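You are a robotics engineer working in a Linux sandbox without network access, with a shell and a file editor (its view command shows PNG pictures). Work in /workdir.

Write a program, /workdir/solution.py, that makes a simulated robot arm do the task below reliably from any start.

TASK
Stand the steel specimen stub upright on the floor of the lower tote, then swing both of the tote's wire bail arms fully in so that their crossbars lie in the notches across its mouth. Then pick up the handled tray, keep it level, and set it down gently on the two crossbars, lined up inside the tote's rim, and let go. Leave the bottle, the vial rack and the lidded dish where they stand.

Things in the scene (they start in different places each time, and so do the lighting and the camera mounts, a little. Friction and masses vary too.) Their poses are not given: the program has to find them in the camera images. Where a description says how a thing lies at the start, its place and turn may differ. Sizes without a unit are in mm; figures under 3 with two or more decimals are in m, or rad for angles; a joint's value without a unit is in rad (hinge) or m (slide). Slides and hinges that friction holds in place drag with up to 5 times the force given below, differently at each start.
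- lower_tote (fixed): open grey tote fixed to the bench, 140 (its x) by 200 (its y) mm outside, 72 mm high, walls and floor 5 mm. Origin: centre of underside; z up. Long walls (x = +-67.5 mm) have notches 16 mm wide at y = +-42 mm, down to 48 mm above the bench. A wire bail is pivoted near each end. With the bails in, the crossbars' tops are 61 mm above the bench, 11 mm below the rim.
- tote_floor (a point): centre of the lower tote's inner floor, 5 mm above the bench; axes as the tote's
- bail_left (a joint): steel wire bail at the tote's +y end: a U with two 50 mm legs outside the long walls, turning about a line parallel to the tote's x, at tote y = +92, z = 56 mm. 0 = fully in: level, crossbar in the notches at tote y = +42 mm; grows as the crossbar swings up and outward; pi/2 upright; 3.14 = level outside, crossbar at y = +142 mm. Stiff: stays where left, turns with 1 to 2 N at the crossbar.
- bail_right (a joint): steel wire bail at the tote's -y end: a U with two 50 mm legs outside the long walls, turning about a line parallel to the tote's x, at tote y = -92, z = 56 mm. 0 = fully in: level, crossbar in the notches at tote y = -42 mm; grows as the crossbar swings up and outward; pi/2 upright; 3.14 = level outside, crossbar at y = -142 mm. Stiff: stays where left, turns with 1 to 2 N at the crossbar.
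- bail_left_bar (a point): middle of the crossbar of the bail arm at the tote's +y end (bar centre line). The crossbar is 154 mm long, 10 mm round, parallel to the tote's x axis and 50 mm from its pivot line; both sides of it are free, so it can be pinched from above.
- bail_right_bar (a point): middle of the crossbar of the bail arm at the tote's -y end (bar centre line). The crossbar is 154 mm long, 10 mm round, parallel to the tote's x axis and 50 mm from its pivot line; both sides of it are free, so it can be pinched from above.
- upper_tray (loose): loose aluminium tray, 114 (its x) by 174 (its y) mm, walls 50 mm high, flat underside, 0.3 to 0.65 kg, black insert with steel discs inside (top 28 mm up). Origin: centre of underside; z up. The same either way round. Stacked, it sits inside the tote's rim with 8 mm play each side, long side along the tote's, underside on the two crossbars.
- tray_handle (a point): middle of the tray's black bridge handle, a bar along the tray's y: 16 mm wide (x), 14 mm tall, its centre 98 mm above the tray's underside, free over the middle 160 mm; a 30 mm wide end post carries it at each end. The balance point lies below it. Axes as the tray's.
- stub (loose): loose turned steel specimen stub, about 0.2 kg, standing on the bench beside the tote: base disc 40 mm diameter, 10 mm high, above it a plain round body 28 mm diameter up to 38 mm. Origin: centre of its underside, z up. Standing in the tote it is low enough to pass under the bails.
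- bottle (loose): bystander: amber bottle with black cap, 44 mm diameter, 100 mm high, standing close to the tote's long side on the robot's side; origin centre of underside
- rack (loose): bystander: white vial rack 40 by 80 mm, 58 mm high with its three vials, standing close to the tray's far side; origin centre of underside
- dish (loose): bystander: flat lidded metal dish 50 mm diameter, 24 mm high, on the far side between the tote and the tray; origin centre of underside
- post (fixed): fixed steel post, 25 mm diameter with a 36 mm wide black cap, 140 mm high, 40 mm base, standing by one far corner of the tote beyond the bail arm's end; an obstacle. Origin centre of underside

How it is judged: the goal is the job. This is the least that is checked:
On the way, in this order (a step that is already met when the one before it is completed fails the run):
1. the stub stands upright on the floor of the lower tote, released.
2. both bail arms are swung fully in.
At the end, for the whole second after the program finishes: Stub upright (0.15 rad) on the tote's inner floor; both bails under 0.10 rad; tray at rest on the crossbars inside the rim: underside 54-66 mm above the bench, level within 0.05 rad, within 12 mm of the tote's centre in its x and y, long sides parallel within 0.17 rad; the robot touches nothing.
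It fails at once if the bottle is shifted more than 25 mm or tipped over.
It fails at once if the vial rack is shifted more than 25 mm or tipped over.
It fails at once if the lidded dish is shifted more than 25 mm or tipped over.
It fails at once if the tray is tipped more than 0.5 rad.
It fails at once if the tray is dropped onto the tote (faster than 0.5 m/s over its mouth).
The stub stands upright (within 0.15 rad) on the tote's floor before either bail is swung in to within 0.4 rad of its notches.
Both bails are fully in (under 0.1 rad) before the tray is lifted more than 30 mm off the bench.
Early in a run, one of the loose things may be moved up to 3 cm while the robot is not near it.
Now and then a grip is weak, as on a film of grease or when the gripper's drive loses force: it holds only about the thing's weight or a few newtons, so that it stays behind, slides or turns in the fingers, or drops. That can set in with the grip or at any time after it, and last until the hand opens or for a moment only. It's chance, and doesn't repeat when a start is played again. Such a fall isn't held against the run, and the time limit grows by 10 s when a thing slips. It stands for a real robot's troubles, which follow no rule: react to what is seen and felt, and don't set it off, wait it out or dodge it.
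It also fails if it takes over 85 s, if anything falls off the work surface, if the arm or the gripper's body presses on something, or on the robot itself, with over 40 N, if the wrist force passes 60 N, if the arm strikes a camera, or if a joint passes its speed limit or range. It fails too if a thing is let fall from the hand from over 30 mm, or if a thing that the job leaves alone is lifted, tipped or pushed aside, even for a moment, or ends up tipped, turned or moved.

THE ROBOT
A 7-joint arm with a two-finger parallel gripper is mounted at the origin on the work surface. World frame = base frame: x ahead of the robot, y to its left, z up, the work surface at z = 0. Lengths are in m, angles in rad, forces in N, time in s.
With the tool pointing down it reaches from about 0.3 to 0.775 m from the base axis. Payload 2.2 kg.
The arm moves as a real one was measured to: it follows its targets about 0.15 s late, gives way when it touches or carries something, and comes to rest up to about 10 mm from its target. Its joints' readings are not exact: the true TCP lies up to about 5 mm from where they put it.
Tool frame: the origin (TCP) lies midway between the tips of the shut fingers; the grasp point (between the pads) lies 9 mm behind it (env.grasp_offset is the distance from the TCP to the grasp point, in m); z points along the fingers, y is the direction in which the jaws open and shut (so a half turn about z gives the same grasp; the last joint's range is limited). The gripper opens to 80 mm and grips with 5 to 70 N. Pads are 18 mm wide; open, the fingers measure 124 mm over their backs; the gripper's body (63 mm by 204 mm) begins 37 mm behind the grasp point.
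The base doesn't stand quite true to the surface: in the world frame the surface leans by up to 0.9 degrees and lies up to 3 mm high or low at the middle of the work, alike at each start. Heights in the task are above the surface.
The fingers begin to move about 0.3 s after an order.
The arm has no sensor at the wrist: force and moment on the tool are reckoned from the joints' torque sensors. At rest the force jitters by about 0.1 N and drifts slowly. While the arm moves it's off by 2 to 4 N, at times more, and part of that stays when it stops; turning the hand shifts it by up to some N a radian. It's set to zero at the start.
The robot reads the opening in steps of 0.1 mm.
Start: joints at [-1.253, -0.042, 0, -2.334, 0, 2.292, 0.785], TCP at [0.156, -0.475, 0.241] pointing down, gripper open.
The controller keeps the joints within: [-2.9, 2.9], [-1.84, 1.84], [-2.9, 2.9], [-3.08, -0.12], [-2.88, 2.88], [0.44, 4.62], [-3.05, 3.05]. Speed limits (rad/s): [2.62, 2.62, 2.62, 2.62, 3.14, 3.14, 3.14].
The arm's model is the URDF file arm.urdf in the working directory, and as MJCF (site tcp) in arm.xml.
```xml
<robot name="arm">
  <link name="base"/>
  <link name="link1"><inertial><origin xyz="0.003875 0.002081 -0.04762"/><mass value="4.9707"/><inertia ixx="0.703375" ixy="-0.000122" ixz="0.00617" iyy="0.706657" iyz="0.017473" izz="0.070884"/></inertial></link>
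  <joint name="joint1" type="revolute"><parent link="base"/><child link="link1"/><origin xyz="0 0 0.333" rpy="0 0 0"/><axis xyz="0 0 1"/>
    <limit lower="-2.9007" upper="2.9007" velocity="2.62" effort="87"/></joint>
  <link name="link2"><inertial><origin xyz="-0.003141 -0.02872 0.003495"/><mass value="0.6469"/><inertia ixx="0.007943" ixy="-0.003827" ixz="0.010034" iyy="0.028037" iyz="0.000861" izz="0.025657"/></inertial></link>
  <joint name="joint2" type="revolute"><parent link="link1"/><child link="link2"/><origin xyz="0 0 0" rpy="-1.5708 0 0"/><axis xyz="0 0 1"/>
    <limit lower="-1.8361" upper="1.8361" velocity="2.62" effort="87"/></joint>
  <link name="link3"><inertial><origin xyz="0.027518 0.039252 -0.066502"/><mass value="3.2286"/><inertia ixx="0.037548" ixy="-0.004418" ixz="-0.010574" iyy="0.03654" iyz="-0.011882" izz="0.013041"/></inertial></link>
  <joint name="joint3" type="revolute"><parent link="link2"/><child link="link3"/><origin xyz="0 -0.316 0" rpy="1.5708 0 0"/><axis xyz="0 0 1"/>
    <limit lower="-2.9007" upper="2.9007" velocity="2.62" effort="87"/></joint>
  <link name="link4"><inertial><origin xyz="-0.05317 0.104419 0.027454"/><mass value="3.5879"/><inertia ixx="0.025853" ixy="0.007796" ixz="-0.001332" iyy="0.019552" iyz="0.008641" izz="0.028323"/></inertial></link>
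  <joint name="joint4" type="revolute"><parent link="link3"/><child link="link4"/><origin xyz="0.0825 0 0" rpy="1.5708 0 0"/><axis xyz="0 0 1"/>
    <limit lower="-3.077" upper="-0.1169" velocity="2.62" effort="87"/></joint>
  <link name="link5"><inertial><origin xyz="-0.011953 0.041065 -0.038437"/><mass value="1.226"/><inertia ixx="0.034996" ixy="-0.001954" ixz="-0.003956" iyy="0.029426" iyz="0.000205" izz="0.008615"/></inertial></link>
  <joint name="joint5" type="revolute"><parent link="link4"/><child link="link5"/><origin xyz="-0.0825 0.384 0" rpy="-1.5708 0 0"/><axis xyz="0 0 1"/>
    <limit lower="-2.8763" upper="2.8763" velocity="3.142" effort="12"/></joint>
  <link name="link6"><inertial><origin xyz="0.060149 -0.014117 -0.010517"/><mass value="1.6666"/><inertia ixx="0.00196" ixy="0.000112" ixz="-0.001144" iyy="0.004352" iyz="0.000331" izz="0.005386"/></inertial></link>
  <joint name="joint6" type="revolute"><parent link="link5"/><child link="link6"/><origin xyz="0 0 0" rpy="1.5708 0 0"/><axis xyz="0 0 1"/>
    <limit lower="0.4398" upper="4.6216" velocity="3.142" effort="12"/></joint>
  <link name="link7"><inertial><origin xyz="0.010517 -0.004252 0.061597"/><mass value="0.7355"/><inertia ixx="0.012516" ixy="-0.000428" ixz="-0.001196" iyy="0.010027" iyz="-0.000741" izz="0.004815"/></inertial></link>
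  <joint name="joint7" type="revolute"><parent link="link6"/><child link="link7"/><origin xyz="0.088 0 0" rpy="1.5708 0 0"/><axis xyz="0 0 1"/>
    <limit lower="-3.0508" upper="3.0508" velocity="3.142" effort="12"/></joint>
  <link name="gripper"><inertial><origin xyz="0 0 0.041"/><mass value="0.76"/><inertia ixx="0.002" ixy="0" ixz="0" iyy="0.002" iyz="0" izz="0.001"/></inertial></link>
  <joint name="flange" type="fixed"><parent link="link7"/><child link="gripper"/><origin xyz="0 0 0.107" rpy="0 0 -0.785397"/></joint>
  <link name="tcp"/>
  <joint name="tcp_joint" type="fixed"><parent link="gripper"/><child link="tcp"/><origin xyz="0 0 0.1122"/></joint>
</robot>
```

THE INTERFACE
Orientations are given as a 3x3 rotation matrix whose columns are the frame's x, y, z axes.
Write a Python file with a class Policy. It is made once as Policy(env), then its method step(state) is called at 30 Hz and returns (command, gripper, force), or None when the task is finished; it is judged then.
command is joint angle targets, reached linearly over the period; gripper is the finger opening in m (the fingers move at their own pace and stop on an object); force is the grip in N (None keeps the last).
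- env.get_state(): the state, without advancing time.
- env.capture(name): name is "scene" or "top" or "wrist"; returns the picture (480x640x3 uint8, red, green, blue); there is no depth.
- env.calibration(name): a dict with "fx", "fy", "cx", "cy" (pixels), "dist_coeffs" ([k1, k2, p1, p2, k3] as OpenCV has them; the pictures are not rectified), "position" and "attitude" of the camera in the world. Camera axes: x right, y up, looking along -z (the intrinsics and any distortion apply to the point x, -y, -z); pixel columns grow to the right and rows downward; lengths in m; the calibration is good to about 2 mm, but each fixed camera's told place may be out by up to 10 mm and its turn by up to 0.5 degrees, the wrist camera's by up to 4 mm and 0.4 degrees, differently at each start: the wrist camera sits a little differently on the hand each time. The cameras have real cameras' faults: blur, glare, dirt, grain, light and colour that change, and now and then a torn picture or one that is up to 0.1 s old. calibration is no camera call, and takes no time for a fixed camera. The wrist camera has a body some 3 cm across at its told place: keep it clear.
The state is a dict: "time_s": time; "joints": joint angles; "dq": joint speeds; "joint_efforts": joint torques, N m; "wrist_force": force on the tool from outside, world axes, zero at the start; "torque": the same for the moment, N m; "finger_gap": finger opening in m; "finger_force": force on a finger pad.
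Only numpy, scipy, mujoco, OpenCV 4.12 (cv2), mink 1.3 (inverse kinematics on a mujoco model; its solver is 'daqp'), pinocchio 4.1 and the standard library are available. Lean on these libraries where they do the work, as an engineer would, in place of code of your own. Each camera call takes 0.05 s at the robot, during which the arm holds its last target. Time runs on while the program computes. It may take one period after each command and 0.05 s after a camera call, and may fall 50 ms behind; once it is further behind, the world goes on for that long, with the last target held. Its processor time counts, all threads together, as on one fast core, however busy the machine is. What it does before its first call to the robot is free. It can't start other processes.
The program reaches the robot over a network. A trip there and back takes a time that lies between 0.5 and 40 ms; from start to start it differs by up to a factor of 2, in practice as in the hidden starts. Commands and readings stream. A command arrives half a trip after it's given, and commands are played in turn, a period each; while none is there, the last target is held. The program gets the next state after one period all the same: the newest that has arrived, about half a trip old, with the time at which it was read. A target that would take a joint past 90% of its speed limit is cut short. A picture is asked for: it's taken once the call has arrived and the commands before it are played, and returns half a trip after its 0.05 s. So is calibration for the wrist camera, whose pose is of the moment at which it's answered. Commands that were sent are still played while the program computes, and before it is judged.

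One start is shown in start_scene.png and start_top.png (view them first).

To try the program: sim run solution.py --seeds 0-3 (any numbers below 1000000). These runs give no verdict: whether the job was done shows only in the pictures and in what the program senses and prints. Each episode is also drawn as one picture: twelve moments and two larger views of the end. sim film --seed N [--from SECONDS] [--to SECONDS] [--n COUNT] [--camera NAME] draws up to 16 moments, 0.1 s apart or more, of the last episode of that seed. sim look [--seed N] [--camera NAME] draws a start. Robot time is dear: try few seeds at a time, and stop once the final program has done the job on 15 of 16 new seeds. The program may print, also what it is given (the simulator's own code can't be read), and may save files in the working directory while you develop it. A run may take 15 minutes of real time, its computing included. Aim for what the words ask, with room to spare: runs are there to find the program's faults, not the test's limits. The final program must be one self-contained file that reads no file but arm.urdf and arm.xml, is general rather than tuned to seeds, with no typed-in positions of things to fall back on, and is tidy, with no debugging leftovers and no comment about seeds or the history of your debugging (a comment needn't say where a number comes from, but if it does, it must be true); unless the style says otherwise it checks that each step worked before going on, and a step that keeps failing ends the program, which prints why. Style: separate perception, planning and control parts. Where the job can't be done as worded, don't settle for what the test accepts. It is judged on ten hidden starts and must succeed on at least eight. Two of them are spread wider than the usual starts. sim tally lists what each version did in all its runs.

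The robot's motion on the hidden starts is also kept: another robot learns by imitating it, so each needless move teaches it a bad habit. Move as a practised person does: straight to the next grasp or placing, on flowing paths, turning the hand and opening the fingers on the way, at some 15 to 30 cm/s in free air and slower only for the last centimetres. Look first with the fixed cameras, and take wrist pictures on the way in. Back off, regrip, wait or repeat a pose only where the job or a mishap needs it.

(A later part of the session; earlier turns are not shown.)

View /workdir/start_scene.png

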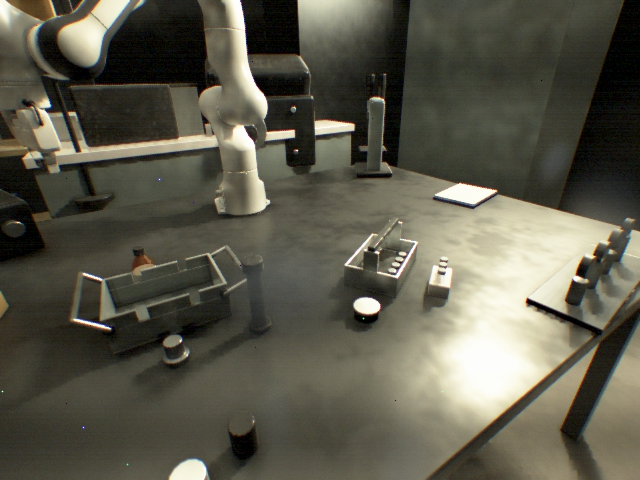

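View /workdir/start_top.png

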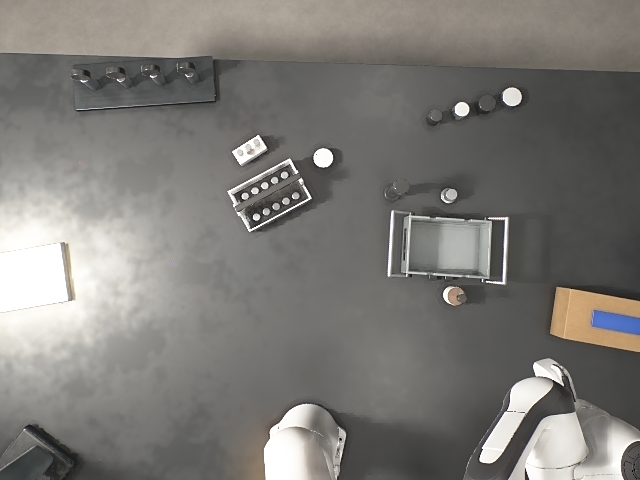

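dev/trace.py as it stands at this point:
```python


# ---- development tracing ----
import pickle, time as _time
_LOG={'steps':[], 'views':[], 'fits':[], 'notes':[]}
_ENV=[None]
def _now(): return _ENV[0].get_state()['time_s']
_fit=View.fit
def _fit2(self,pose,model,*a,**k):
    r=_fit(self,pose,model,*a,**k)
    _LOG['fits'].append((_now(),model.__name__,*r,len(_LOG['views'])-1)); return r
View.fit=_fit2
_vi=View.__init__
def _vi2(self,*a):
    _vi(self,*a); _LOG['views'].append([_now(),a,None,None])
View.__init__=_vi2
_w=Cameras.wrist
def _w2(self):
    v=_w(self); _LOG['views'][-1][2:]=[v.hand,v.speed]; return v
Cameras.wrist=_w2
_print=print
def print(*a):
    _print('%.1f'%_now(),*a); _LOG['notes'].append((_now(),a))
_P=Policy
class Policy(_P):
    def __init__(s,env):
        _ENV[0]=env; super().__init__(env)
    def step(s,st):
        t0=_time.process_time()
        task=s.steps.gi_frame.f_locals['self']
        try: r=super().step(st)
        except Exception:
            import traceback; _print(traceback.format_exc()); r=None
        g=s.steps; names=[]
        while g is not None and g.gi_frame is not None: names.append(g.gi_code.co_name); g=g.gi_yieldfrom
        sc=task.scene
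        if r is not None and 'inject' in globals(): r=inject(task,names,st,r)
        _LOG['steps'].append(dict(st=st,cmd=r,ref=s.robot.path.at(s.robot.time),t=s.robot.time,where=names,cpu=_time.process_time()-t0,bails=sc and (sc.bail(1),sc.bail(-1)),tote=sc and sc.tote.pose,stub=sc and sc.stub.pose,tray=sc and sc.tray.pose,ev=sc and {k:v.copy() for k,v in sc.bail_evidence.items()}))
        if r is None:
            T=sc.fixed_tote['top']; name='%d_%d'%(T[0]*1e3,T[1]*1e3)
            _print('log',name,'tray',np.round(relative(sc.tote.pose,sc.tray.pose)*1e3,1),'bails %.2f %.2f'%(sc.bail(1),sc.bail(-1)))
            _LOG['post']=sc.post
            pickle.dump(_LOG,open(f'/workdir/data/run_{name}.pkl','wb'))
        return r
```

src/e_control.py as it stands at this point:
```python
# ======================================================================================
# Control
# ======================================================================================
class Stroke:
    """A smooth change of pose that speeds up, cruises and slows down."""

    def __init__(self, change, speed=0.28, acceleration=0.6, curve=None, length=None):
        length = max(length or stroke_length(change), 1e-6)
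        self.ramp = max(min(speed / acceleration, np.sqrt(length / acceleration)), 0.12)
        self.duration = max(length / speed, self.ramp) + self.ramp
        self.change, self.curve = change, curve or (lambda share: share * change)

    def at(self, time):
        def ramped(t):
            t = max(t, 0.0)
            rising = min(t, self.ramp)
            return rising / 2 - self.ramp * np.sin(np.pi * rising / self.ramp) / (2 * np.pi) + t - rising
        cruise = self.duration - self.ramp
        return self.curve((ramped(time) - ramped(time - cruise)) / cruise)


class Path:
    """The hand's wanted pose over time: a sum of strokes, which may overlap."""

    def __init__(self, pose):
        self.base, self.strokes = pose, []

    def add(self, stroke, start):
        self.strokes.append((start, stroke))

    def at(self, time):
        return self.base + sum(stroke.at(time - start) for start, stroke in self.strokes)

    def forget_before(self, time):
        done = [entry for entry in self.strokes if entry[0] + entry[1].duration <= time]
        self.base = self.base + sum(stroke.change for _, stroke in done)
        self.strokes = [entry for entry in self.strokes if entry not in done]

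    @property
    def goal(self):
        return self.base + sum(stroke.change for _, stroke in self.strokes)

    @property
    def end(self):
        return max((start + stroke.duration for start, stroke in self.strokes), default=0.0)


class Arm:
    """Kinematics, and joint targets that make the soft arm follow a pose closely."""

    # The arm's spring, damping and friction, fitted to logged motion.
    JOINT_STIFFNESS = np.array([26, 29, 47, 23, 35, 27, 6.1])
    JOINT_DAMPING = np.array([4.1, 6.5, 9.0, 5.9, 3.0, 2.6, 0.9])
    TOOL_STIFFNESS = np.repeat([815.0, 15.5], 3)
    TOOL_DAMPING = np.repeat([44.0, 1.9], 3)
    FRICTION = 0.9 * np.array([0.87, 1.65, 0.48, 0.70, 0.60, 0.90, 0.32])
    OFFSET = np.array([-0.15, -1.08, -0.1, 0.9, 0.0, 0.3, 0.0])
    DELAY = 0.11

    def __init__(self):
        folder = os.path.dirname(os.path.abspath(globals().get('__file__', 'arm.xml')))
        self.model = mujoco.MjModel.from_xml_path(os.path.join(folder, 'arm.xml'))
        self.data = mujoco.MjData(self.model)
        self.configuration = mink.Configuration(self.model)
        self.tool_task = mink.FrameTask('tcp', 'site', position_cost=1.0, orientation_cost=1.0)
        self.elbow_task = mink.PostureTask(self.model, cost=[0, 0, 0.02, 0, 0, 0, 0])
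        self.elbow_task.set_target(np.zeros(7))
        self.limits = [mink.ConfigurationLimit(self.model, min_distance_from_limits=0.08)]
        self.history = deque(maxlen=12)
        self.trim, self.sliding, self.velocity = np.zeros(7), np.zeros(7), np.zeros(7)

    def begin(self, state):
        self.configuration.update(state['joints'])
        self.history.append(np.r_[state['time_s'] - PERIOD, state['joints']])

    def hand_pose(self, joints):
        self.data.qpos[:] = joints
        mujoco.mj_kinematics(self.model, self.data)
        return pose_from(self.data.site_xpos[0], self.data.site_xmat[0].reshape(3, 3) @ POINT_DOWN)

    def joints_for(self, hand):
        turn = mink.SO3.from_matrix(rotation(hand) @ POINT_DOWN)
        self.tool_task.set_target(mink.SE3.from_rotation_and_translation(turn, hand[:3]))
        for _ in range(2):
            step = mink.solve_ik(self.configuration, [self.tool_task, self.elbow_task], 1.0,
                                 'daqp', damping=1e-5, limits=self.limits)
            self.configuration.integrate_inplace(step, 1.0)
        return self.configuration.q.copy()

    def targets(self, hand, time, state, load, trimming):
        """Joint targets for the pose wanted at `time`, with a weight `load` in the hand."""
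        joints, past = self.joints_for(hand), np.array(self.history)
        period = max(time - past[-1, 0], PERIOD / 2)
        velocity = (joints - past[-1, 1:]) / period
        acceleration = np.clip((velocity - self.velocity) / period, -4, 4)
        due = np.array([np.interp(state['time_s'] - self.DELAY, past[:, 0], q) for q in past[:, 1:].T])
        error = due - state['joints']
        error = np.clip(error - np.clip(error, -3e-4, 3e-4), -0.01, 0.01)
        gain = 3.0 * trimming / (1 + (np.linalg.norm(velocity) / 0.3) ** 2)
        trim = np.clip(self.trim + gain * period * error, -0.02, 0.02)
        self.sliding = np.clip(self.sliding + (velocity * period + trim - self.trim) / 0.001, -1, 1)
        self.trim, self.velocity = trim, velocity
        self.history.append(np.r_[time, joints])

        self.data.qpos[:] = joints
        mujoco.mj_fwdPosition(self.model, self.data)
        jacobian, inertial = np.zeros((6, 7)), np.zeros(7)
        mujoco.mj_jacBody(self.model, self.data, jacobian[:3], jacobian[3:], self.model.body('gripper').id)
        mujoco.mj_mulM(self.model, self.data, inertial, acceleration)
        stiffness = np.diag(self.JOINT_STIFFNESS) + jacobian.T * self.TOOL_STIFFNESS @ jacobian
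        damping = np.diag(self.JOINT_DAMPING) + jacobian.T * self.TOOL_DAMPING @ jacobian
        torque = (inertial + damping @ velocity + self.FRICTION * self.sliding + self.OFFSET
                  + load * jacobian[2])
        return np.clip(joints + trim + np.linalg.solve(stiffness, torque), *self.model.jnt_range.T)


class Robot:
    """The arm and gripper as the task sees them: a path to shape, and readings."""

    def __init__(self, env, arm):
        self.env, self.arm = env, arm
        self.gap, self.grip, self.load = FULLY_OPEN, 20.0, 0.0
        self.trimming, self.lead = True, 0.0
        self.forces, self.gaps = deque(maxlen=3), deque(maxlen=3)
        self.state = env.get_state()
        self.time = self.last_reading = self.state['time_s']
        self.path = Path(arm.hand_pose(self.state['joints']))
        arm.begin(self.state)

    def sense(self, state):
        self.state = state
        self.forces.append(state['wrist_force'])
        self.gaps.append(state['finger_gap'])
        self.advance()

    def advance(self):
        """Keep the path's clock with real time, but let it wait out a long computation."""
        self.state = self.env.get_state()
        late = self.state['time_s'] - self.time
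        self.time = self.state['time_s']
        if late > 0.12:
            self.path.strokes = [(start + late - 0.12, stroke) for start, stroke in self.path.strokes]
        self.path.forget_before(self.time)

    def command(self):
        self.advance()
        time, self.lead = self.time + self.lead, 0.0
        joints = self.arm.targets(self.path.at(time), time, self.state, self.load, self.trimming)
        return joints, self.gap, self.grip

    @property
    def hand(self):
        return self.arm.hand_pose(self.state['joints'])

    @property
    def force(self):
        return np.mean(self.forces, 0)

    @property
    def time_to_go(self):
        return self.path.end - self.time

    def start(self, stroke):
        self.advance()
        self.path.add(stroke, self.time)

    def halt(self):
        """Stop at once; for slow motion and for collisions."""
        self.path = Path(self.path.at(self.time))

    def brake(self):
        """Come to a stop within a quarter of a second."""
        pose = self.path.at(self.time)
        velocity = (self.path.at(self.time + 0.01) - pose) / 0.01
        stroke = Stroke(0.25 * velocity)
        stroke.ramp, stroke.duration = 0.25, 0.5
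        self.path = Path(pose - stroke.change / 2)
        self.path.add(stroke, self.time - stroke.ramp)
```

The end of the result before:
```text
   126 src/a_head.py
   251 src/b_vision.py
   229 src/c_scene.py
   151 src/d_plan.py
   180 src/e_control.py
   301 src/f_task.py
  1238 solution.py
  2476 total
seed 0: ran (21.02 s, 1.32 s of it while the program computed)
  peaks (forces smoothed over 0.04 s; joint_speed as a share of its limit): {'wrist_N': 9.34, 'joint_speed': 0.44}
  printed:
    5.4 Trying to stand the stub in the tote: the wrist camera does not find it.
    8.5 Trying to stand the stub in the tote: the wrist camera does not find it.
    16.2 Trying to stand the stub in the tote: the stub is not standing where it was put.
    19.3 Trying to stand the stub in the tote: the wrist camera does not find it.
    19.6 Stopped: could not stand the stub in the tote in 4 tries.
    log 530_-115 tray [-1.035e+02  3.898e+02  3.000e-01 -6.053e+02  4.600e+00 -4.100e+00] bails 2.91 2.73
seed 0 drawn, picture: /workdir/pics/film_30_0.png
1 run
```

```bash
cd /workdir; cat > dev/an.py <<'E'
import sys,pickle,glob,os
exec(open('/workdir/solution.py').read().replace('class Policy','class P_'))
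np.set_printoptions(precision=1,suppress=True,linewidth=220)
def load(name):
    f=max(glob.glob('data/run_*.pkl'),key=os.path.getmtime) if name=='last' else f'data/run_{name}.pkl'
    return pickle.load(open(f,'rb'))
def view(e):
    v=View(*e[1]);v.hand,v.speed=e[2:];return v
if __name__=='__main__':
  L=load(sys.argv[1]);mode=sys.argv[2];t0,t1=(float(x) for x in (sys.argv[3:5] or (0,99)));arm=Arm()
  if mode=='fits':
    for t,n,p,vis,q,k in L['fits']:
        e=L['views'][k]
        if t0<=t<=t1 and e[2] is not None: print(f'{t:.2f} v{k} {n:11s}',p*1e3,f'vis {vis:.2f} q {q:.2f} hand',e[2][:4]*1e3,f'sp {e[3]:.2f}')
  if mode=='steps':
    k=int(sys.argv[5]) if len(sys.argv)>5 else 3
    T=np.array([s['t'] for s in L['steps']]);Rf=np.array([s['ref'] for s in L['steps']])
    for s in L['steps'][::k]:
        st=s['st'];t=st['time_s']
        if t0<=t<=t1:
            h=arm.hand_pose(st['joints']);ref=np.array([np.interp(t-.11,T,r) for r in Rf.T])
            print(f"{t:.2f}",'/'.join(s['where'][1:3]).ljust(24),to_local(s['tote'],h[:3])*1e3,'err',(h-ref)*1e3,'F',st['wrist_force'],f"gap {st['finger_gap']*1e3:.1f} {st['finger_force']:.1f} cpu {s['cpu']*1e3:.0f} bails {s['bails'][0]:.2f} {s['bails'][1]:.2f}")
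  if mode=='pics':
    I=[]
    for k,e in enumerate(L['views']):
        if not t0<=e[0]<=t1: continue
        v=view(e);im=v.rgb[...,::-1].copy()
        for t,n,p,vis,q,kk in L['fits']:
            if kk==k and n!='model':
                for u in v.project(to_world(p,globals()[n](to_local(p,v.position))[:,:3])):
                    if abs(u).max()<3000: cv2.circle(im,tuple(np.round(u).astype(int)),1,(0,0,255) if q<.5 else (0,200,0),-1)
        I.append(cv2.putText(im,f'{e[0]:.2f} v{k}',(10,30),0,1,(0,0,255),2))
    if len(I)>12: I=[I[int(i)] for i in np.linspace(0,len(I)-1,12)]
    I+=[I[0]*0]*(-len(I)%3);cv2.imwrite('m0.png',np.vstack([np.hstack(I[i:i+3]) for i in range(0,len(I),3)]))
E
python dev/an.py last fits; python dev/an.py last pics 2 18
```

View /workdir/m0.png

```text
Traceback (most recent call last):
  File "/workdir/dev/an.py", line 10, in <module>
    L=load(sys.argv[1]);mode=sys.argv[2];t0,t1=(float(x) for x in (sys.argv[3:5] or (0,99)));arm=Arm()
                                                                                                 ~~~^^
  File "<string>", line 819, in __init__
ValueError: ParseXML: Error opening file '/workdir/dev/arm.xml'
Traceback (most recent call last):
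  File "/workdir/dev/an.py", line 10, in <module>
    L=load(sys.argv[1]);mode=sys.argv[2];t0,t1=(float(x) for x in (sys.argv[3:5] or (0,99)));arm=Arm()
                                                                                                 ~~~^^
  File "<string>", line 819, in __init__
ValueError: ParseXML: Error opening file '/workdir/dev/arm.xml'
```

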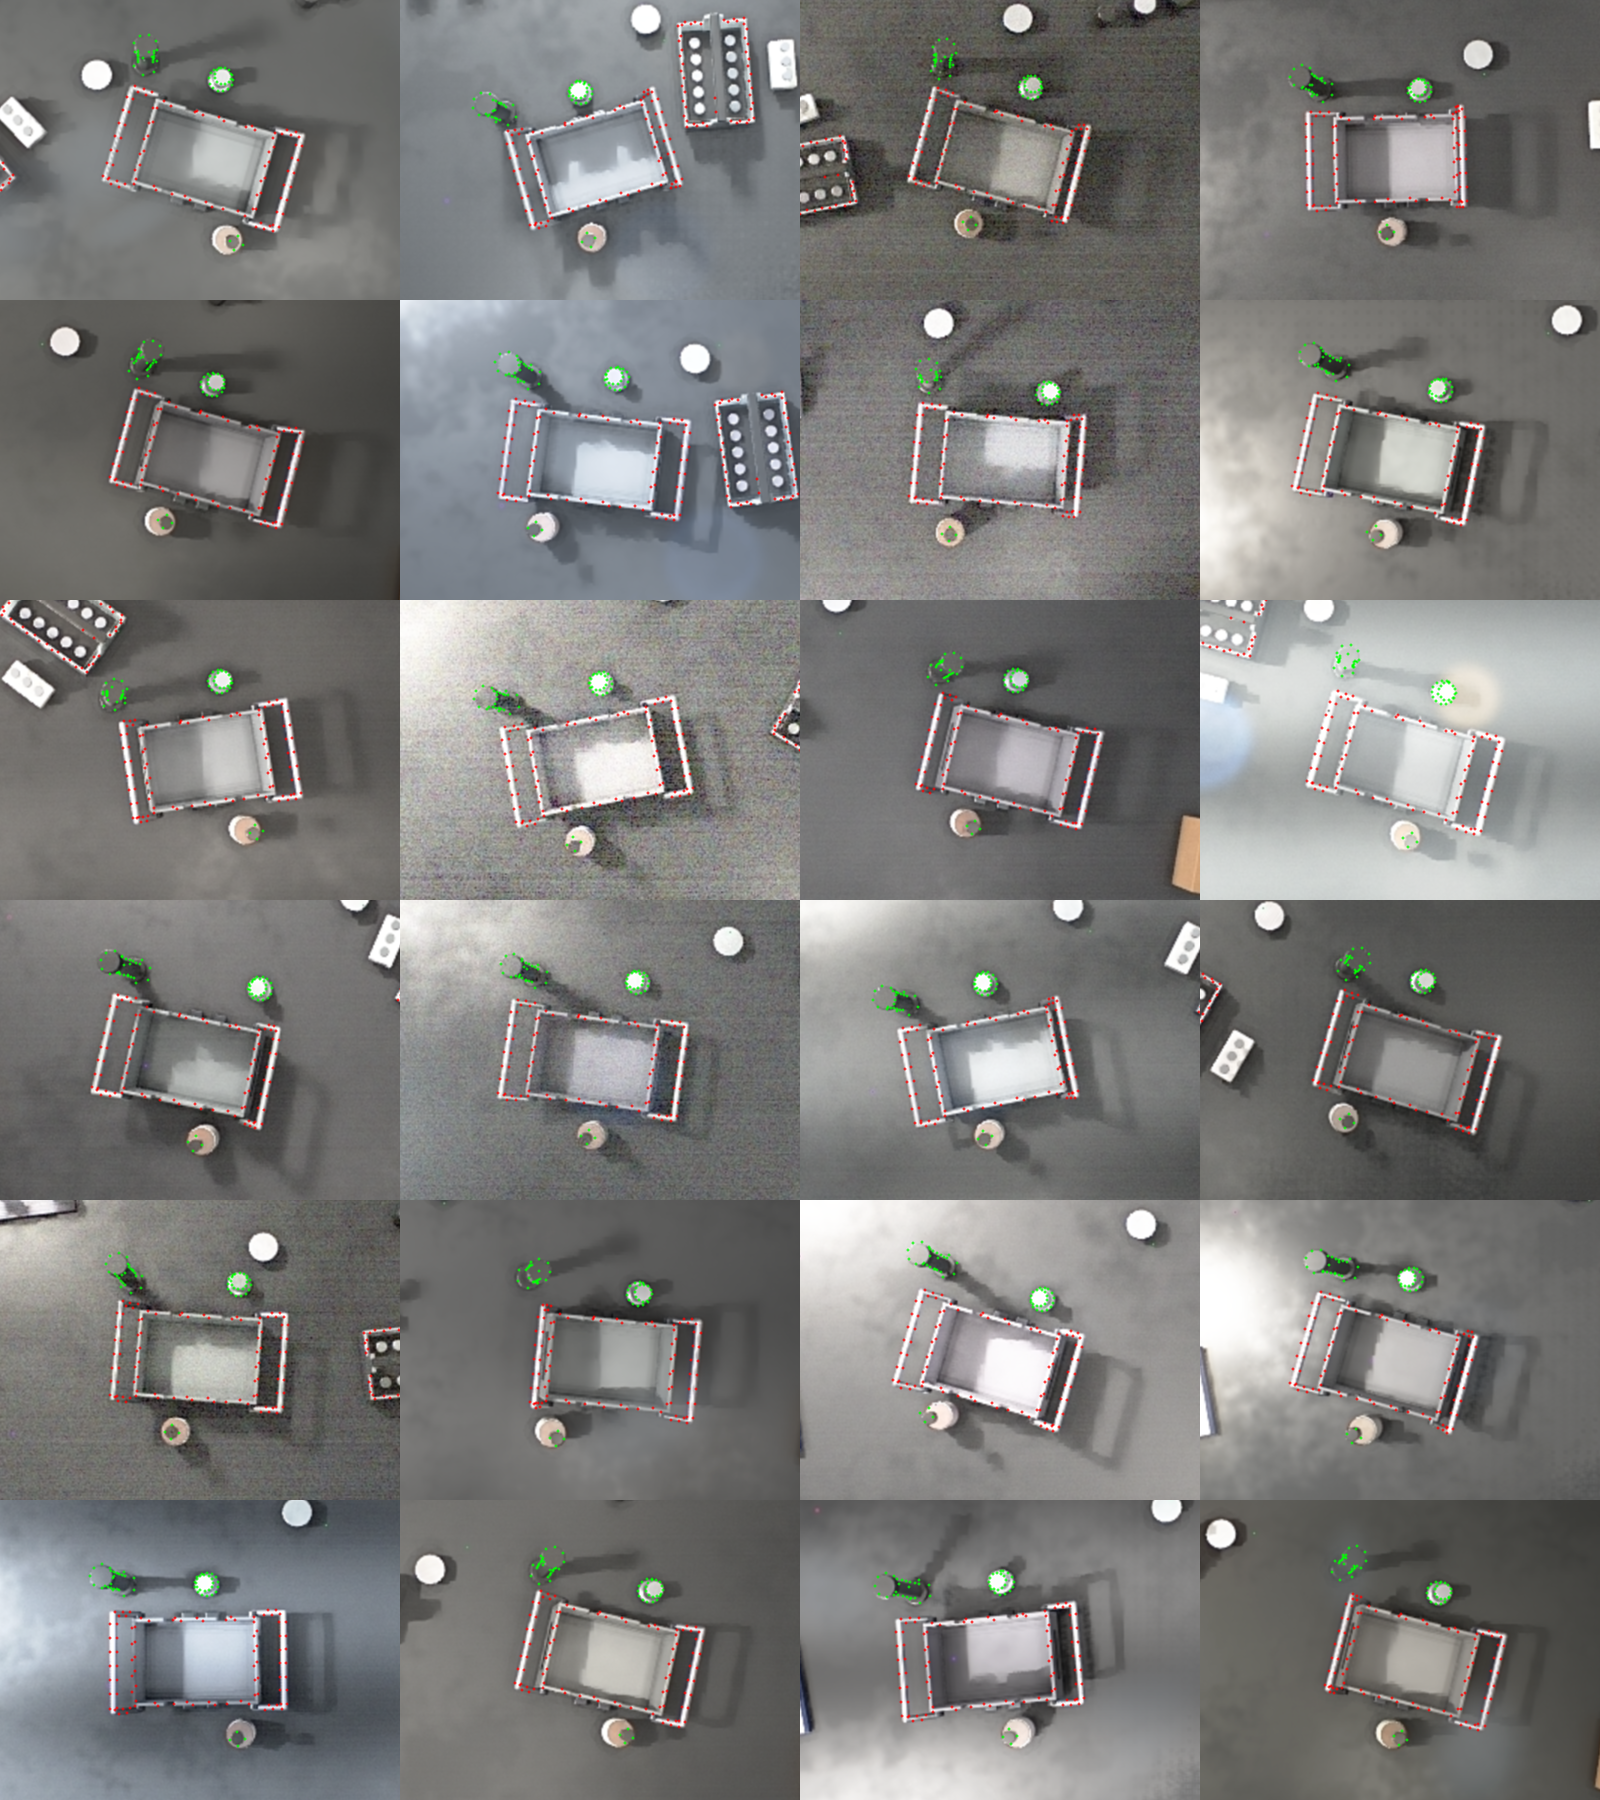

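```bash
cd /workdir; python - <<'E'
s=open('src/e_control.py').read()
s=s.replace('''        folder = os.path.dirname(os.path.abspath(globals().get('__file__', 'arm.xml')))
''','').replace("os.path.join(folder, 'arm.xml')","'arm.xml'")
open('src/e_control.py','w').write(s)
E
sed -i '/^import os$/d' src/a_head.py; sh dev/build.sh; python dev/an.py last fits; python dev/an.py last pics 2 18
```

View /workdir/m0.png

```text
2.72 v3 tote_edges  [ 525.6 -116.7   -0.8 -260.7   -1.8   -1.4] vis 0.80 q 0.43 hand [ 541.5 -231.3  177.8 -531.7] sp 0.28
2.72 v3 stub_edges  [ 660.6 -147.1    0.     0.     0.     0. ] vis 1.00 q 0.74 hand [ 541.5 -231.3  177.8 -531.7] sp 0.28
2.98 v4 tote_edges  [ 525.4 -121.2    1.1 -268.    -4.6    3.2] vis 0.44 q 0.49 hand [ 608.5 -190.9  166.5 -402.5] sp 0.32
3.02 v4 stub_edges  [ 660.5 -149.7    0.     0.     0.     0. ] vis 1.00 q 0.51 hand [ 608.5 -190.9  166.5 -402.5] sp 0.32
3.32 v5 tote_edges  [ 524.4 -122.4    0.5 -269.4   -0.3    1.7] vis 0.18 q 0.48 hand [ 660.2 -148.5  155.9 -296.6] sp 0.02
3.37 v5 stub_edges  [ 660.3 -151.7    0.     0.     0.     0. ] vis 1.00 q 0.84 hand [ 660.2 -148.5  155.9 -296.6] sp 0.02
3.66 v6 tote_edges  [ 524.6 -122.4    0.7 -270.4   -0.1    1.3] vis 0.17 q 0.47 hand [ 660.9 -149.   156.2 -294.6] sp 0.01
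3.71 v6 stub_edges  [ 660.4 -151.8    0.     0.     0.     0. ] vis 1.00 q 0.86 hand [ 660.9 -149.   156.2 -294.6] sp 0.01
4.01 v7 tote_edges  [ 523.8 -122.4   -0.1 -270.9    0.     1.4] vis 0.15 q 0.52 hand [ 660.1 -152.9  157.  -295. ] sp 0.00
4.06 v7 stub_edges  [ 660.3 -151.6    0.     0.     0.     0. ] vis 1.00 q 0.86 hand [ 660.1 -152.9  157.  -295. ] sp 0.00
4.32 v8 tote_edges  [ 524.7 -122.3    0.8 -269.1   -0.2    1.5] vis 0.15 q 0.48 hand [ 660.2 -152.2  157.3 -294.2] sp 0.00
4.32 v8 stub_edges  [ 660.3 -151.6    0.     0.     0.     0. ] vis 1.00 q 0.88 hand [ 660.2 -152.2  157.3 -294.2] sp 0.00
4.66 v9 tote_edges  [ 524.2 -122.5    0.3 -269.2   -0.1    1.6] vis 0.15 q 0.46 hand [ 660.5 -150.8  157.3 -292. ] sp 0.00
4.71 v9 stub_edges  [ 660.4 -151.5    0.     0.     0.     0. ] vis 1.00 q 0.86 hand [ 660.5 -150.8  157.3 -292. ] sp 0.00
5.00 v10 tote_edges  [ 524.9 -122.2    1.  -269.4   -0.2    1.4] vis 0.15 q 0.44 hand [ 660.5 -150.7  157.3 -291.9] sp 0.00
5.05 v10 stub_edges  [ 660.4 -151.6    0.     0.     0.     0. ] vis 1.00 q 0.86 hand [ 660.5 -150.7  157.3 -291.9] sp 0.00
5.35 v11 tote_edges  [ 524.7 -122.3    0.8 -269.2   -0.2    1.4] vis 0.15 q 0.46 hand [ 660.5 -150.8  157.3 -292. ] sp 0.00
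5.40 v11 stub_edges  [ 660.4 -151.4    0.     0.     0.     0. ] vis 1.00 q 0.88 hand [ 660.5 -150.8  157.3 -292. ] sp 0.00
5.86 v12 tote_edges  [ 524.5 -122.3    0.7 -270.1   -0.1    1.4] vis 0.15 q 0.46 hand [ 660.3 -151.4  157.3 -292.8] sp 0.00
5.91 v12 stub_edges  [ 660.5 -151.4    0.     0.     0.     0. ] vis 1.00 q 0.88 hand [ 660.3 -151.4  157.3 -292.8] sp 0.00
6.20 v13 tote_edges  [ 523.7 -122.9    0.3 -268.7   -0.1    1.7] vis 0.15 q 0.52 hand [ 658.9 -151.2  154.9 -292.9] sp 0.06
6.20 v13 stub_edges  [ 660.4 -151.5    0.     0.     0.     0. ] vis 1.00 q 0.88 hand [ 658.9 -151.2  154.9 -292.9] sp 0.06
6.55 v14 tote_edges  [ 525.1 -122.1    1.1 -268.7   -0.1    1. ] vis 0.24 q 0.53 hand [ 658.7 -151.1  189.  -293. ] sp 0.01
6.55 v14 stub_edges  [ 660.3 -151.6    0.     0.     0.     0. ] vis 1.00 q 0.86 hand [ 658.7 -151.1  189.  -293. ] sp 0.01
6.88 v15 tote_edges  [ 525.1 -122.4    1.1 -268.8   -0.2    1.1] vis 0.23 q 0.51 hand [ 659.4 -151.3  185.6 -293.1] sp 0.01
6.88 v15 stub_edges  [ 660.4 -151.6    0.     0.     0.     0. ] vis 1.00 q 0.86 hand [ 659.4 -151.3  185.6 -293.1] sp 0.01
7.21 v16 tote_edges  [ 525.1 -122.3    1.2 -269.4   -0.2    1.1] vis 0.22 q 0.50 hand [ 660.7 -151.9  186.9 -294.6] sp 0.00
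7.21 v16 stub_edges  [ 660.3 -151.7    0.     0.     0.     0. ] vis 1.00 q 0.81 hand [ 660.7 -151.9  186.9 -294.6] sp 0.00
7.53 v17 tote_edges  [ 524.9 -122.5    0.9 -269.1   -0.1    1.1] vis 0.22 q 0.49 hand [ 660.7 -151.9  186.9 -294.7] sp 0.00
7.58 v17 stub_edges  [ 660.3 -151.8    0.     0.     0.     0. ] vis 1.00 q 0.88 hand [ 660.7 -151.9  186.9 -294.7] sp 0.00
7.88 v18 tote_edges  [ 525.3 -122.3    1.4 -269.6   -0.3    1. ] vis 0.22 q 0.53 hand [ 660.7 -151.9  186.9 -294.7] sp 0.00
7.93 v18 stub_edges  [ 660.3 -151.7    0.     0.     0.     0. ] vis 1.00 q 0.84 hand [ 660.7 -151.9  186.9 -294.7] sp 0.00
8.20 v19 tote_edges  [ 525.2 -122.3    1.3 -269.6   -0.2    1. ] vis 0.22 q 0.47 hand [ 660.6 -151.9  186.9 -294.7] sp 0.00
8.25 v19 stub_edges  [ 660.3 -151.7    0.     0.     0.     0. ] vis 1.00 q 0.88 hand [ 660.6 -151.9  186.9 -294.7] sp 0.00
8.51 v20 tote_edges  [ 525.4 -122.4    1.5 -268.1   -0.3    1.2] vis 0.22 q 0.49 hand [ 660.4 -151.9  187.  -294.7] sp 0.00
8.51 v20 stub_edges  [ 660.2 -151.8    0.     0.     0.     0. ] vis 1.00 q 0.86 hand [ 660.4 -151.9  187.  -294.7] sp 0.00
8.97 v21 tote_edges  [ 525.5 -122.2    1.8 -268.8   -0.1    1.6] vis 0.28 q 0.64 hand [ 660.1 -151.8  187.2 -294.7] sp 0.00
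8.97 v21 stub_edges  [ 660.4 -151.7    0.     0.     0.     0. ] vis 1.00 q 0.86 hand [ 660.1 -151.8  187.2 -294.7] sp 0.00
9.30 v22 tote_edges  [ 525.5 -122.     2.2 -271.1   -0.1    1.3] vis 0.22 q 0.61 hand [ 659.5 -151.7  184.5 -294.4] sp 0.06
9.30 v22 stub_edges  [ 660.4 -151.7    0.     0.     0.     0. ] vis 1.00 q 0.91 hand [ 659.5 -151.7  184.5 -294.4] sp 0.06
9.63 v23 tote_edges  [ 525.6 -122.1    1.3 -270.6   -1.7    1.3] vis 0.53 q 0.65 hand [ 660.1 -151.8  220.2 -294.2] sp 0.01
9.68 v23 stub_edges  [ 660.4 -151.7    0.     0.     0.     0. ] vis 1.00 q 0.82 hand [ 660.1 -151.8  220.2 -294.2] sp 0.01
9.94 v24 tote_edges  [ 526.1 -122.1    1.6 -268.7   -3.4    1.8] vis 0.53 q 0.67 hand [ 659.1 -151.6  215.7 -291.9] sp 0.03
9.99 v24 stub_edges  [ 660.6 -151.6    0.     0.     0.     0. ] vis 1.00 q 0.84 hand [ 659.1 -151.6  215.7 -291.9] sp 0.03
10.28 v25 tote_edges  [ 526.3 -122.2    2.1 -266.1   -2.4    1.7] vis 0.18 q 0.53 hand [ 659.8 -151.7  184.4 -267.7] sp 0.21
10.28 v25 stub_edges  [ 660.4 -151.8    0.     0.     0.     0. ] vis 1.00 q 0.86 hand [ 659.8 -151.7  184.4 -267.7] sp 0.21
10.62 v26 tote_edges  [ 527.2 -121.8    1.9 -265.9   -2.3    1.9] vis 0.10 q 0.61 hand [ 660.4 -151.9  127.8 -267.7] sp 0.14
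10.62 v26 stub_edges  [ 660.6 -151.6    0.     0.     0.     0. ] vis 1.00 q 0.86 hand [ 660.4 -151.9  127.8 -267.7] sp 0.14
10.94 v27 tote_edges  [ 526.8 -118.3    1.4 -270.    -2.3    1.5] vis 0.00 q 0.00 hand [ 659.5 -151.7   77.9 -267.7] sp 0.16
10.94 v27 stub_edges  [ 660.2 -151.4    0.     0.     0.     0. ] vis 1.00 q 0.63 hand [ 659.5 -151.7   77.9 -267.7] sp 0.16
12.17 v28 tote_edges  [ 506.1 -133.3    1.3 -270.    -2.3    1.5] vis 0.00 q 0.00 hand [ 660.7 -151.9   33.9 -270.7] sp 0.12
12.49 v29 tote_edges  [ 526.5 -120.5    1.  -265.1   -2.2    2.3] vis 0.15 q 0.27 hand [ 647.5 -150.1  101.4 -271.9] sp 0.28
12.82 v30 tote_edges  [ 522.4 -123.2    2.2 -268.1   -0.8    1.9] vis 0.69 q 0.46 hand [ 563.9 -140.3  124.4 -272.4] sp 0.21
14.98 v31 stub_edges  [ 547.6 -138.5    6.4    0.     0.     0. ] vis 1.00 q 0.23 hand [ 550.  -139.1   70.  -269.8] sp 0.23
15.31 v32 stub_edges  [ 547.2 -138.5    6.4    0.     0.     0. ] vis 1.00 q 0.42 hand [ 547.  -138.4  113.5 -269.8] sp 0.02
15.63 v33 stub_edges  [ 547.4 -138.4    6.4    0.     0.     0. ] vis 1.00 q 0.40 hand [ 545.5 -138.   112.3 -269.8] sp 0.01
15.97 v34 stub_edges  [ 547.3 -138.5    6.4    0.     0.     0. ] vis 1.00 q 0.47 hand [ 547.8 -138.6  114.2 -269.8] sp 0.00
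16.66 v35 tote_edges  [ 526.  -119.2    1.4 -265.7   -5.1    0.3] vis 0.70 q 0.54 hand [ 547.7 -138.5  114.1 -269.8] sp 0.00
16.66 v35 stub_edges  [ 547.3 -138.4    6.5    0.     0.     0. ] vis 1.00 q 0.44 hand [ 547.7 -138.5  114.1 -269.8] sp 0.00
16.98 v36 tote_edges  [ 526.3 -119.4    1.5 -266.3   -7.4    0.4] vis 0.71 q 0.53 hand [ 547.8 -137.1  124.4 -267.4] sp 0.15
16.98 v36 stub_edges  [ 547.6 -138.5    6.5    0.     0.     0. ] vis 1.00 q 0.45 hand [ 547.8 -137.1  124.4 -267.4] sp 0.15
17.31 v37 tote_edges  [ 526.1 -119.4    1.4 -266.4   -6.     0.5] vis 0.77 q 0.56 hand [ 547.6 -134.9  166.1 -263.7] sp 0.01
17.31 v37 stub_edges  [ 547.6 -138.5    6.4    0.     0.     0. ] vis 1.00 q 0.58 hand [ 547.6 -134.9  166.1 -263.7] sp 0.01
17.64 v38 tote_edges  [ 526.1 -119.4    1.5 -265.8   -6.3    1.3] vis 0.77 q 0.62 hand [ 547.3 -134.8  160.9 -264.5] sp 0.01
17.64 v38 stub_edges  [ 547.8 -138.6    6.5    0.     0.     0. ] vis 1.00 q 0.52 hand [ 547.3 -134.8  160.9 -264.5] sp 0.01
17.97 v39 tote_edges  [ 526.1 -119.5    1.5 -266.1   -6.4    0.6] vis 0.76 q 0.62 hand [ 548.8 -135.2  162.1 -265.3] sp 0.01
17.97 v39 stub_edges  [ 547.7 -138.7    6.5    0.     0.     0. ] vis 1.00 q 0.50 hand [ 548.8 -135.2  162.1 -265.3] sp 0.01
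18.29 v40 tote_edges  [ 526.2 -119.5    1.5 -266.5   -5.8    0.7] vis 0.76 q 0.53 hand [ 549.1 -135.7  163.6 -265.9] sp 0.00
18.29 v40 stub_edges  [ 547.6 -138.6    6.5    0.     0.     0. ] vis 1.00 q 0.57 hand [ 549.1 -135.7  163.6 -265.9] sp 0.00
18.62 v41 tote_edges  [ 526.1 -119.4    1.6 -265.9   -4.9    0.7] vis 0.77 q 0.53 hand [ 548.  -135.7  163.3 -266.4] sp 0.00
18.62 v41 stub_edges  [ 547.5 -138.6    6.5    0.     0.     0. ] vis 1.00 q 0.53 hand [ 548.  -135.7  163.3 -266.4] sp 0.00
18.96 v42 tote_edges  [ 526.2 -119.4    1.6 -266.2   -6.5    0.9] vis 0.77 q 0.58 hand [ 547.8 -135.7  163.3 -266.4] sp 0.00
18.96 v42 stub_edges  [ 547.7 -138.6    6.6    0.     0.     0. ] vis 1.00 q 0.53 hand [ 547.8 -135.7  163.3 -266.4] sp 0.00
19.28 v43 tote_edges  [ 526.2 -119.4    1.6 -265.9   -6.9    0.7] vis 0.77 q 0.62 hand [ 547.8 -135.7  163.3 -266.4] sp 0.00
19.28 v43 stub_edges  [ 547.6 -138.7    6.6    0.     0.     0. ] vis 1.00 q 0.51 hand [ 547.8 -135.7  163.3 -266.4] sp 0.00
```

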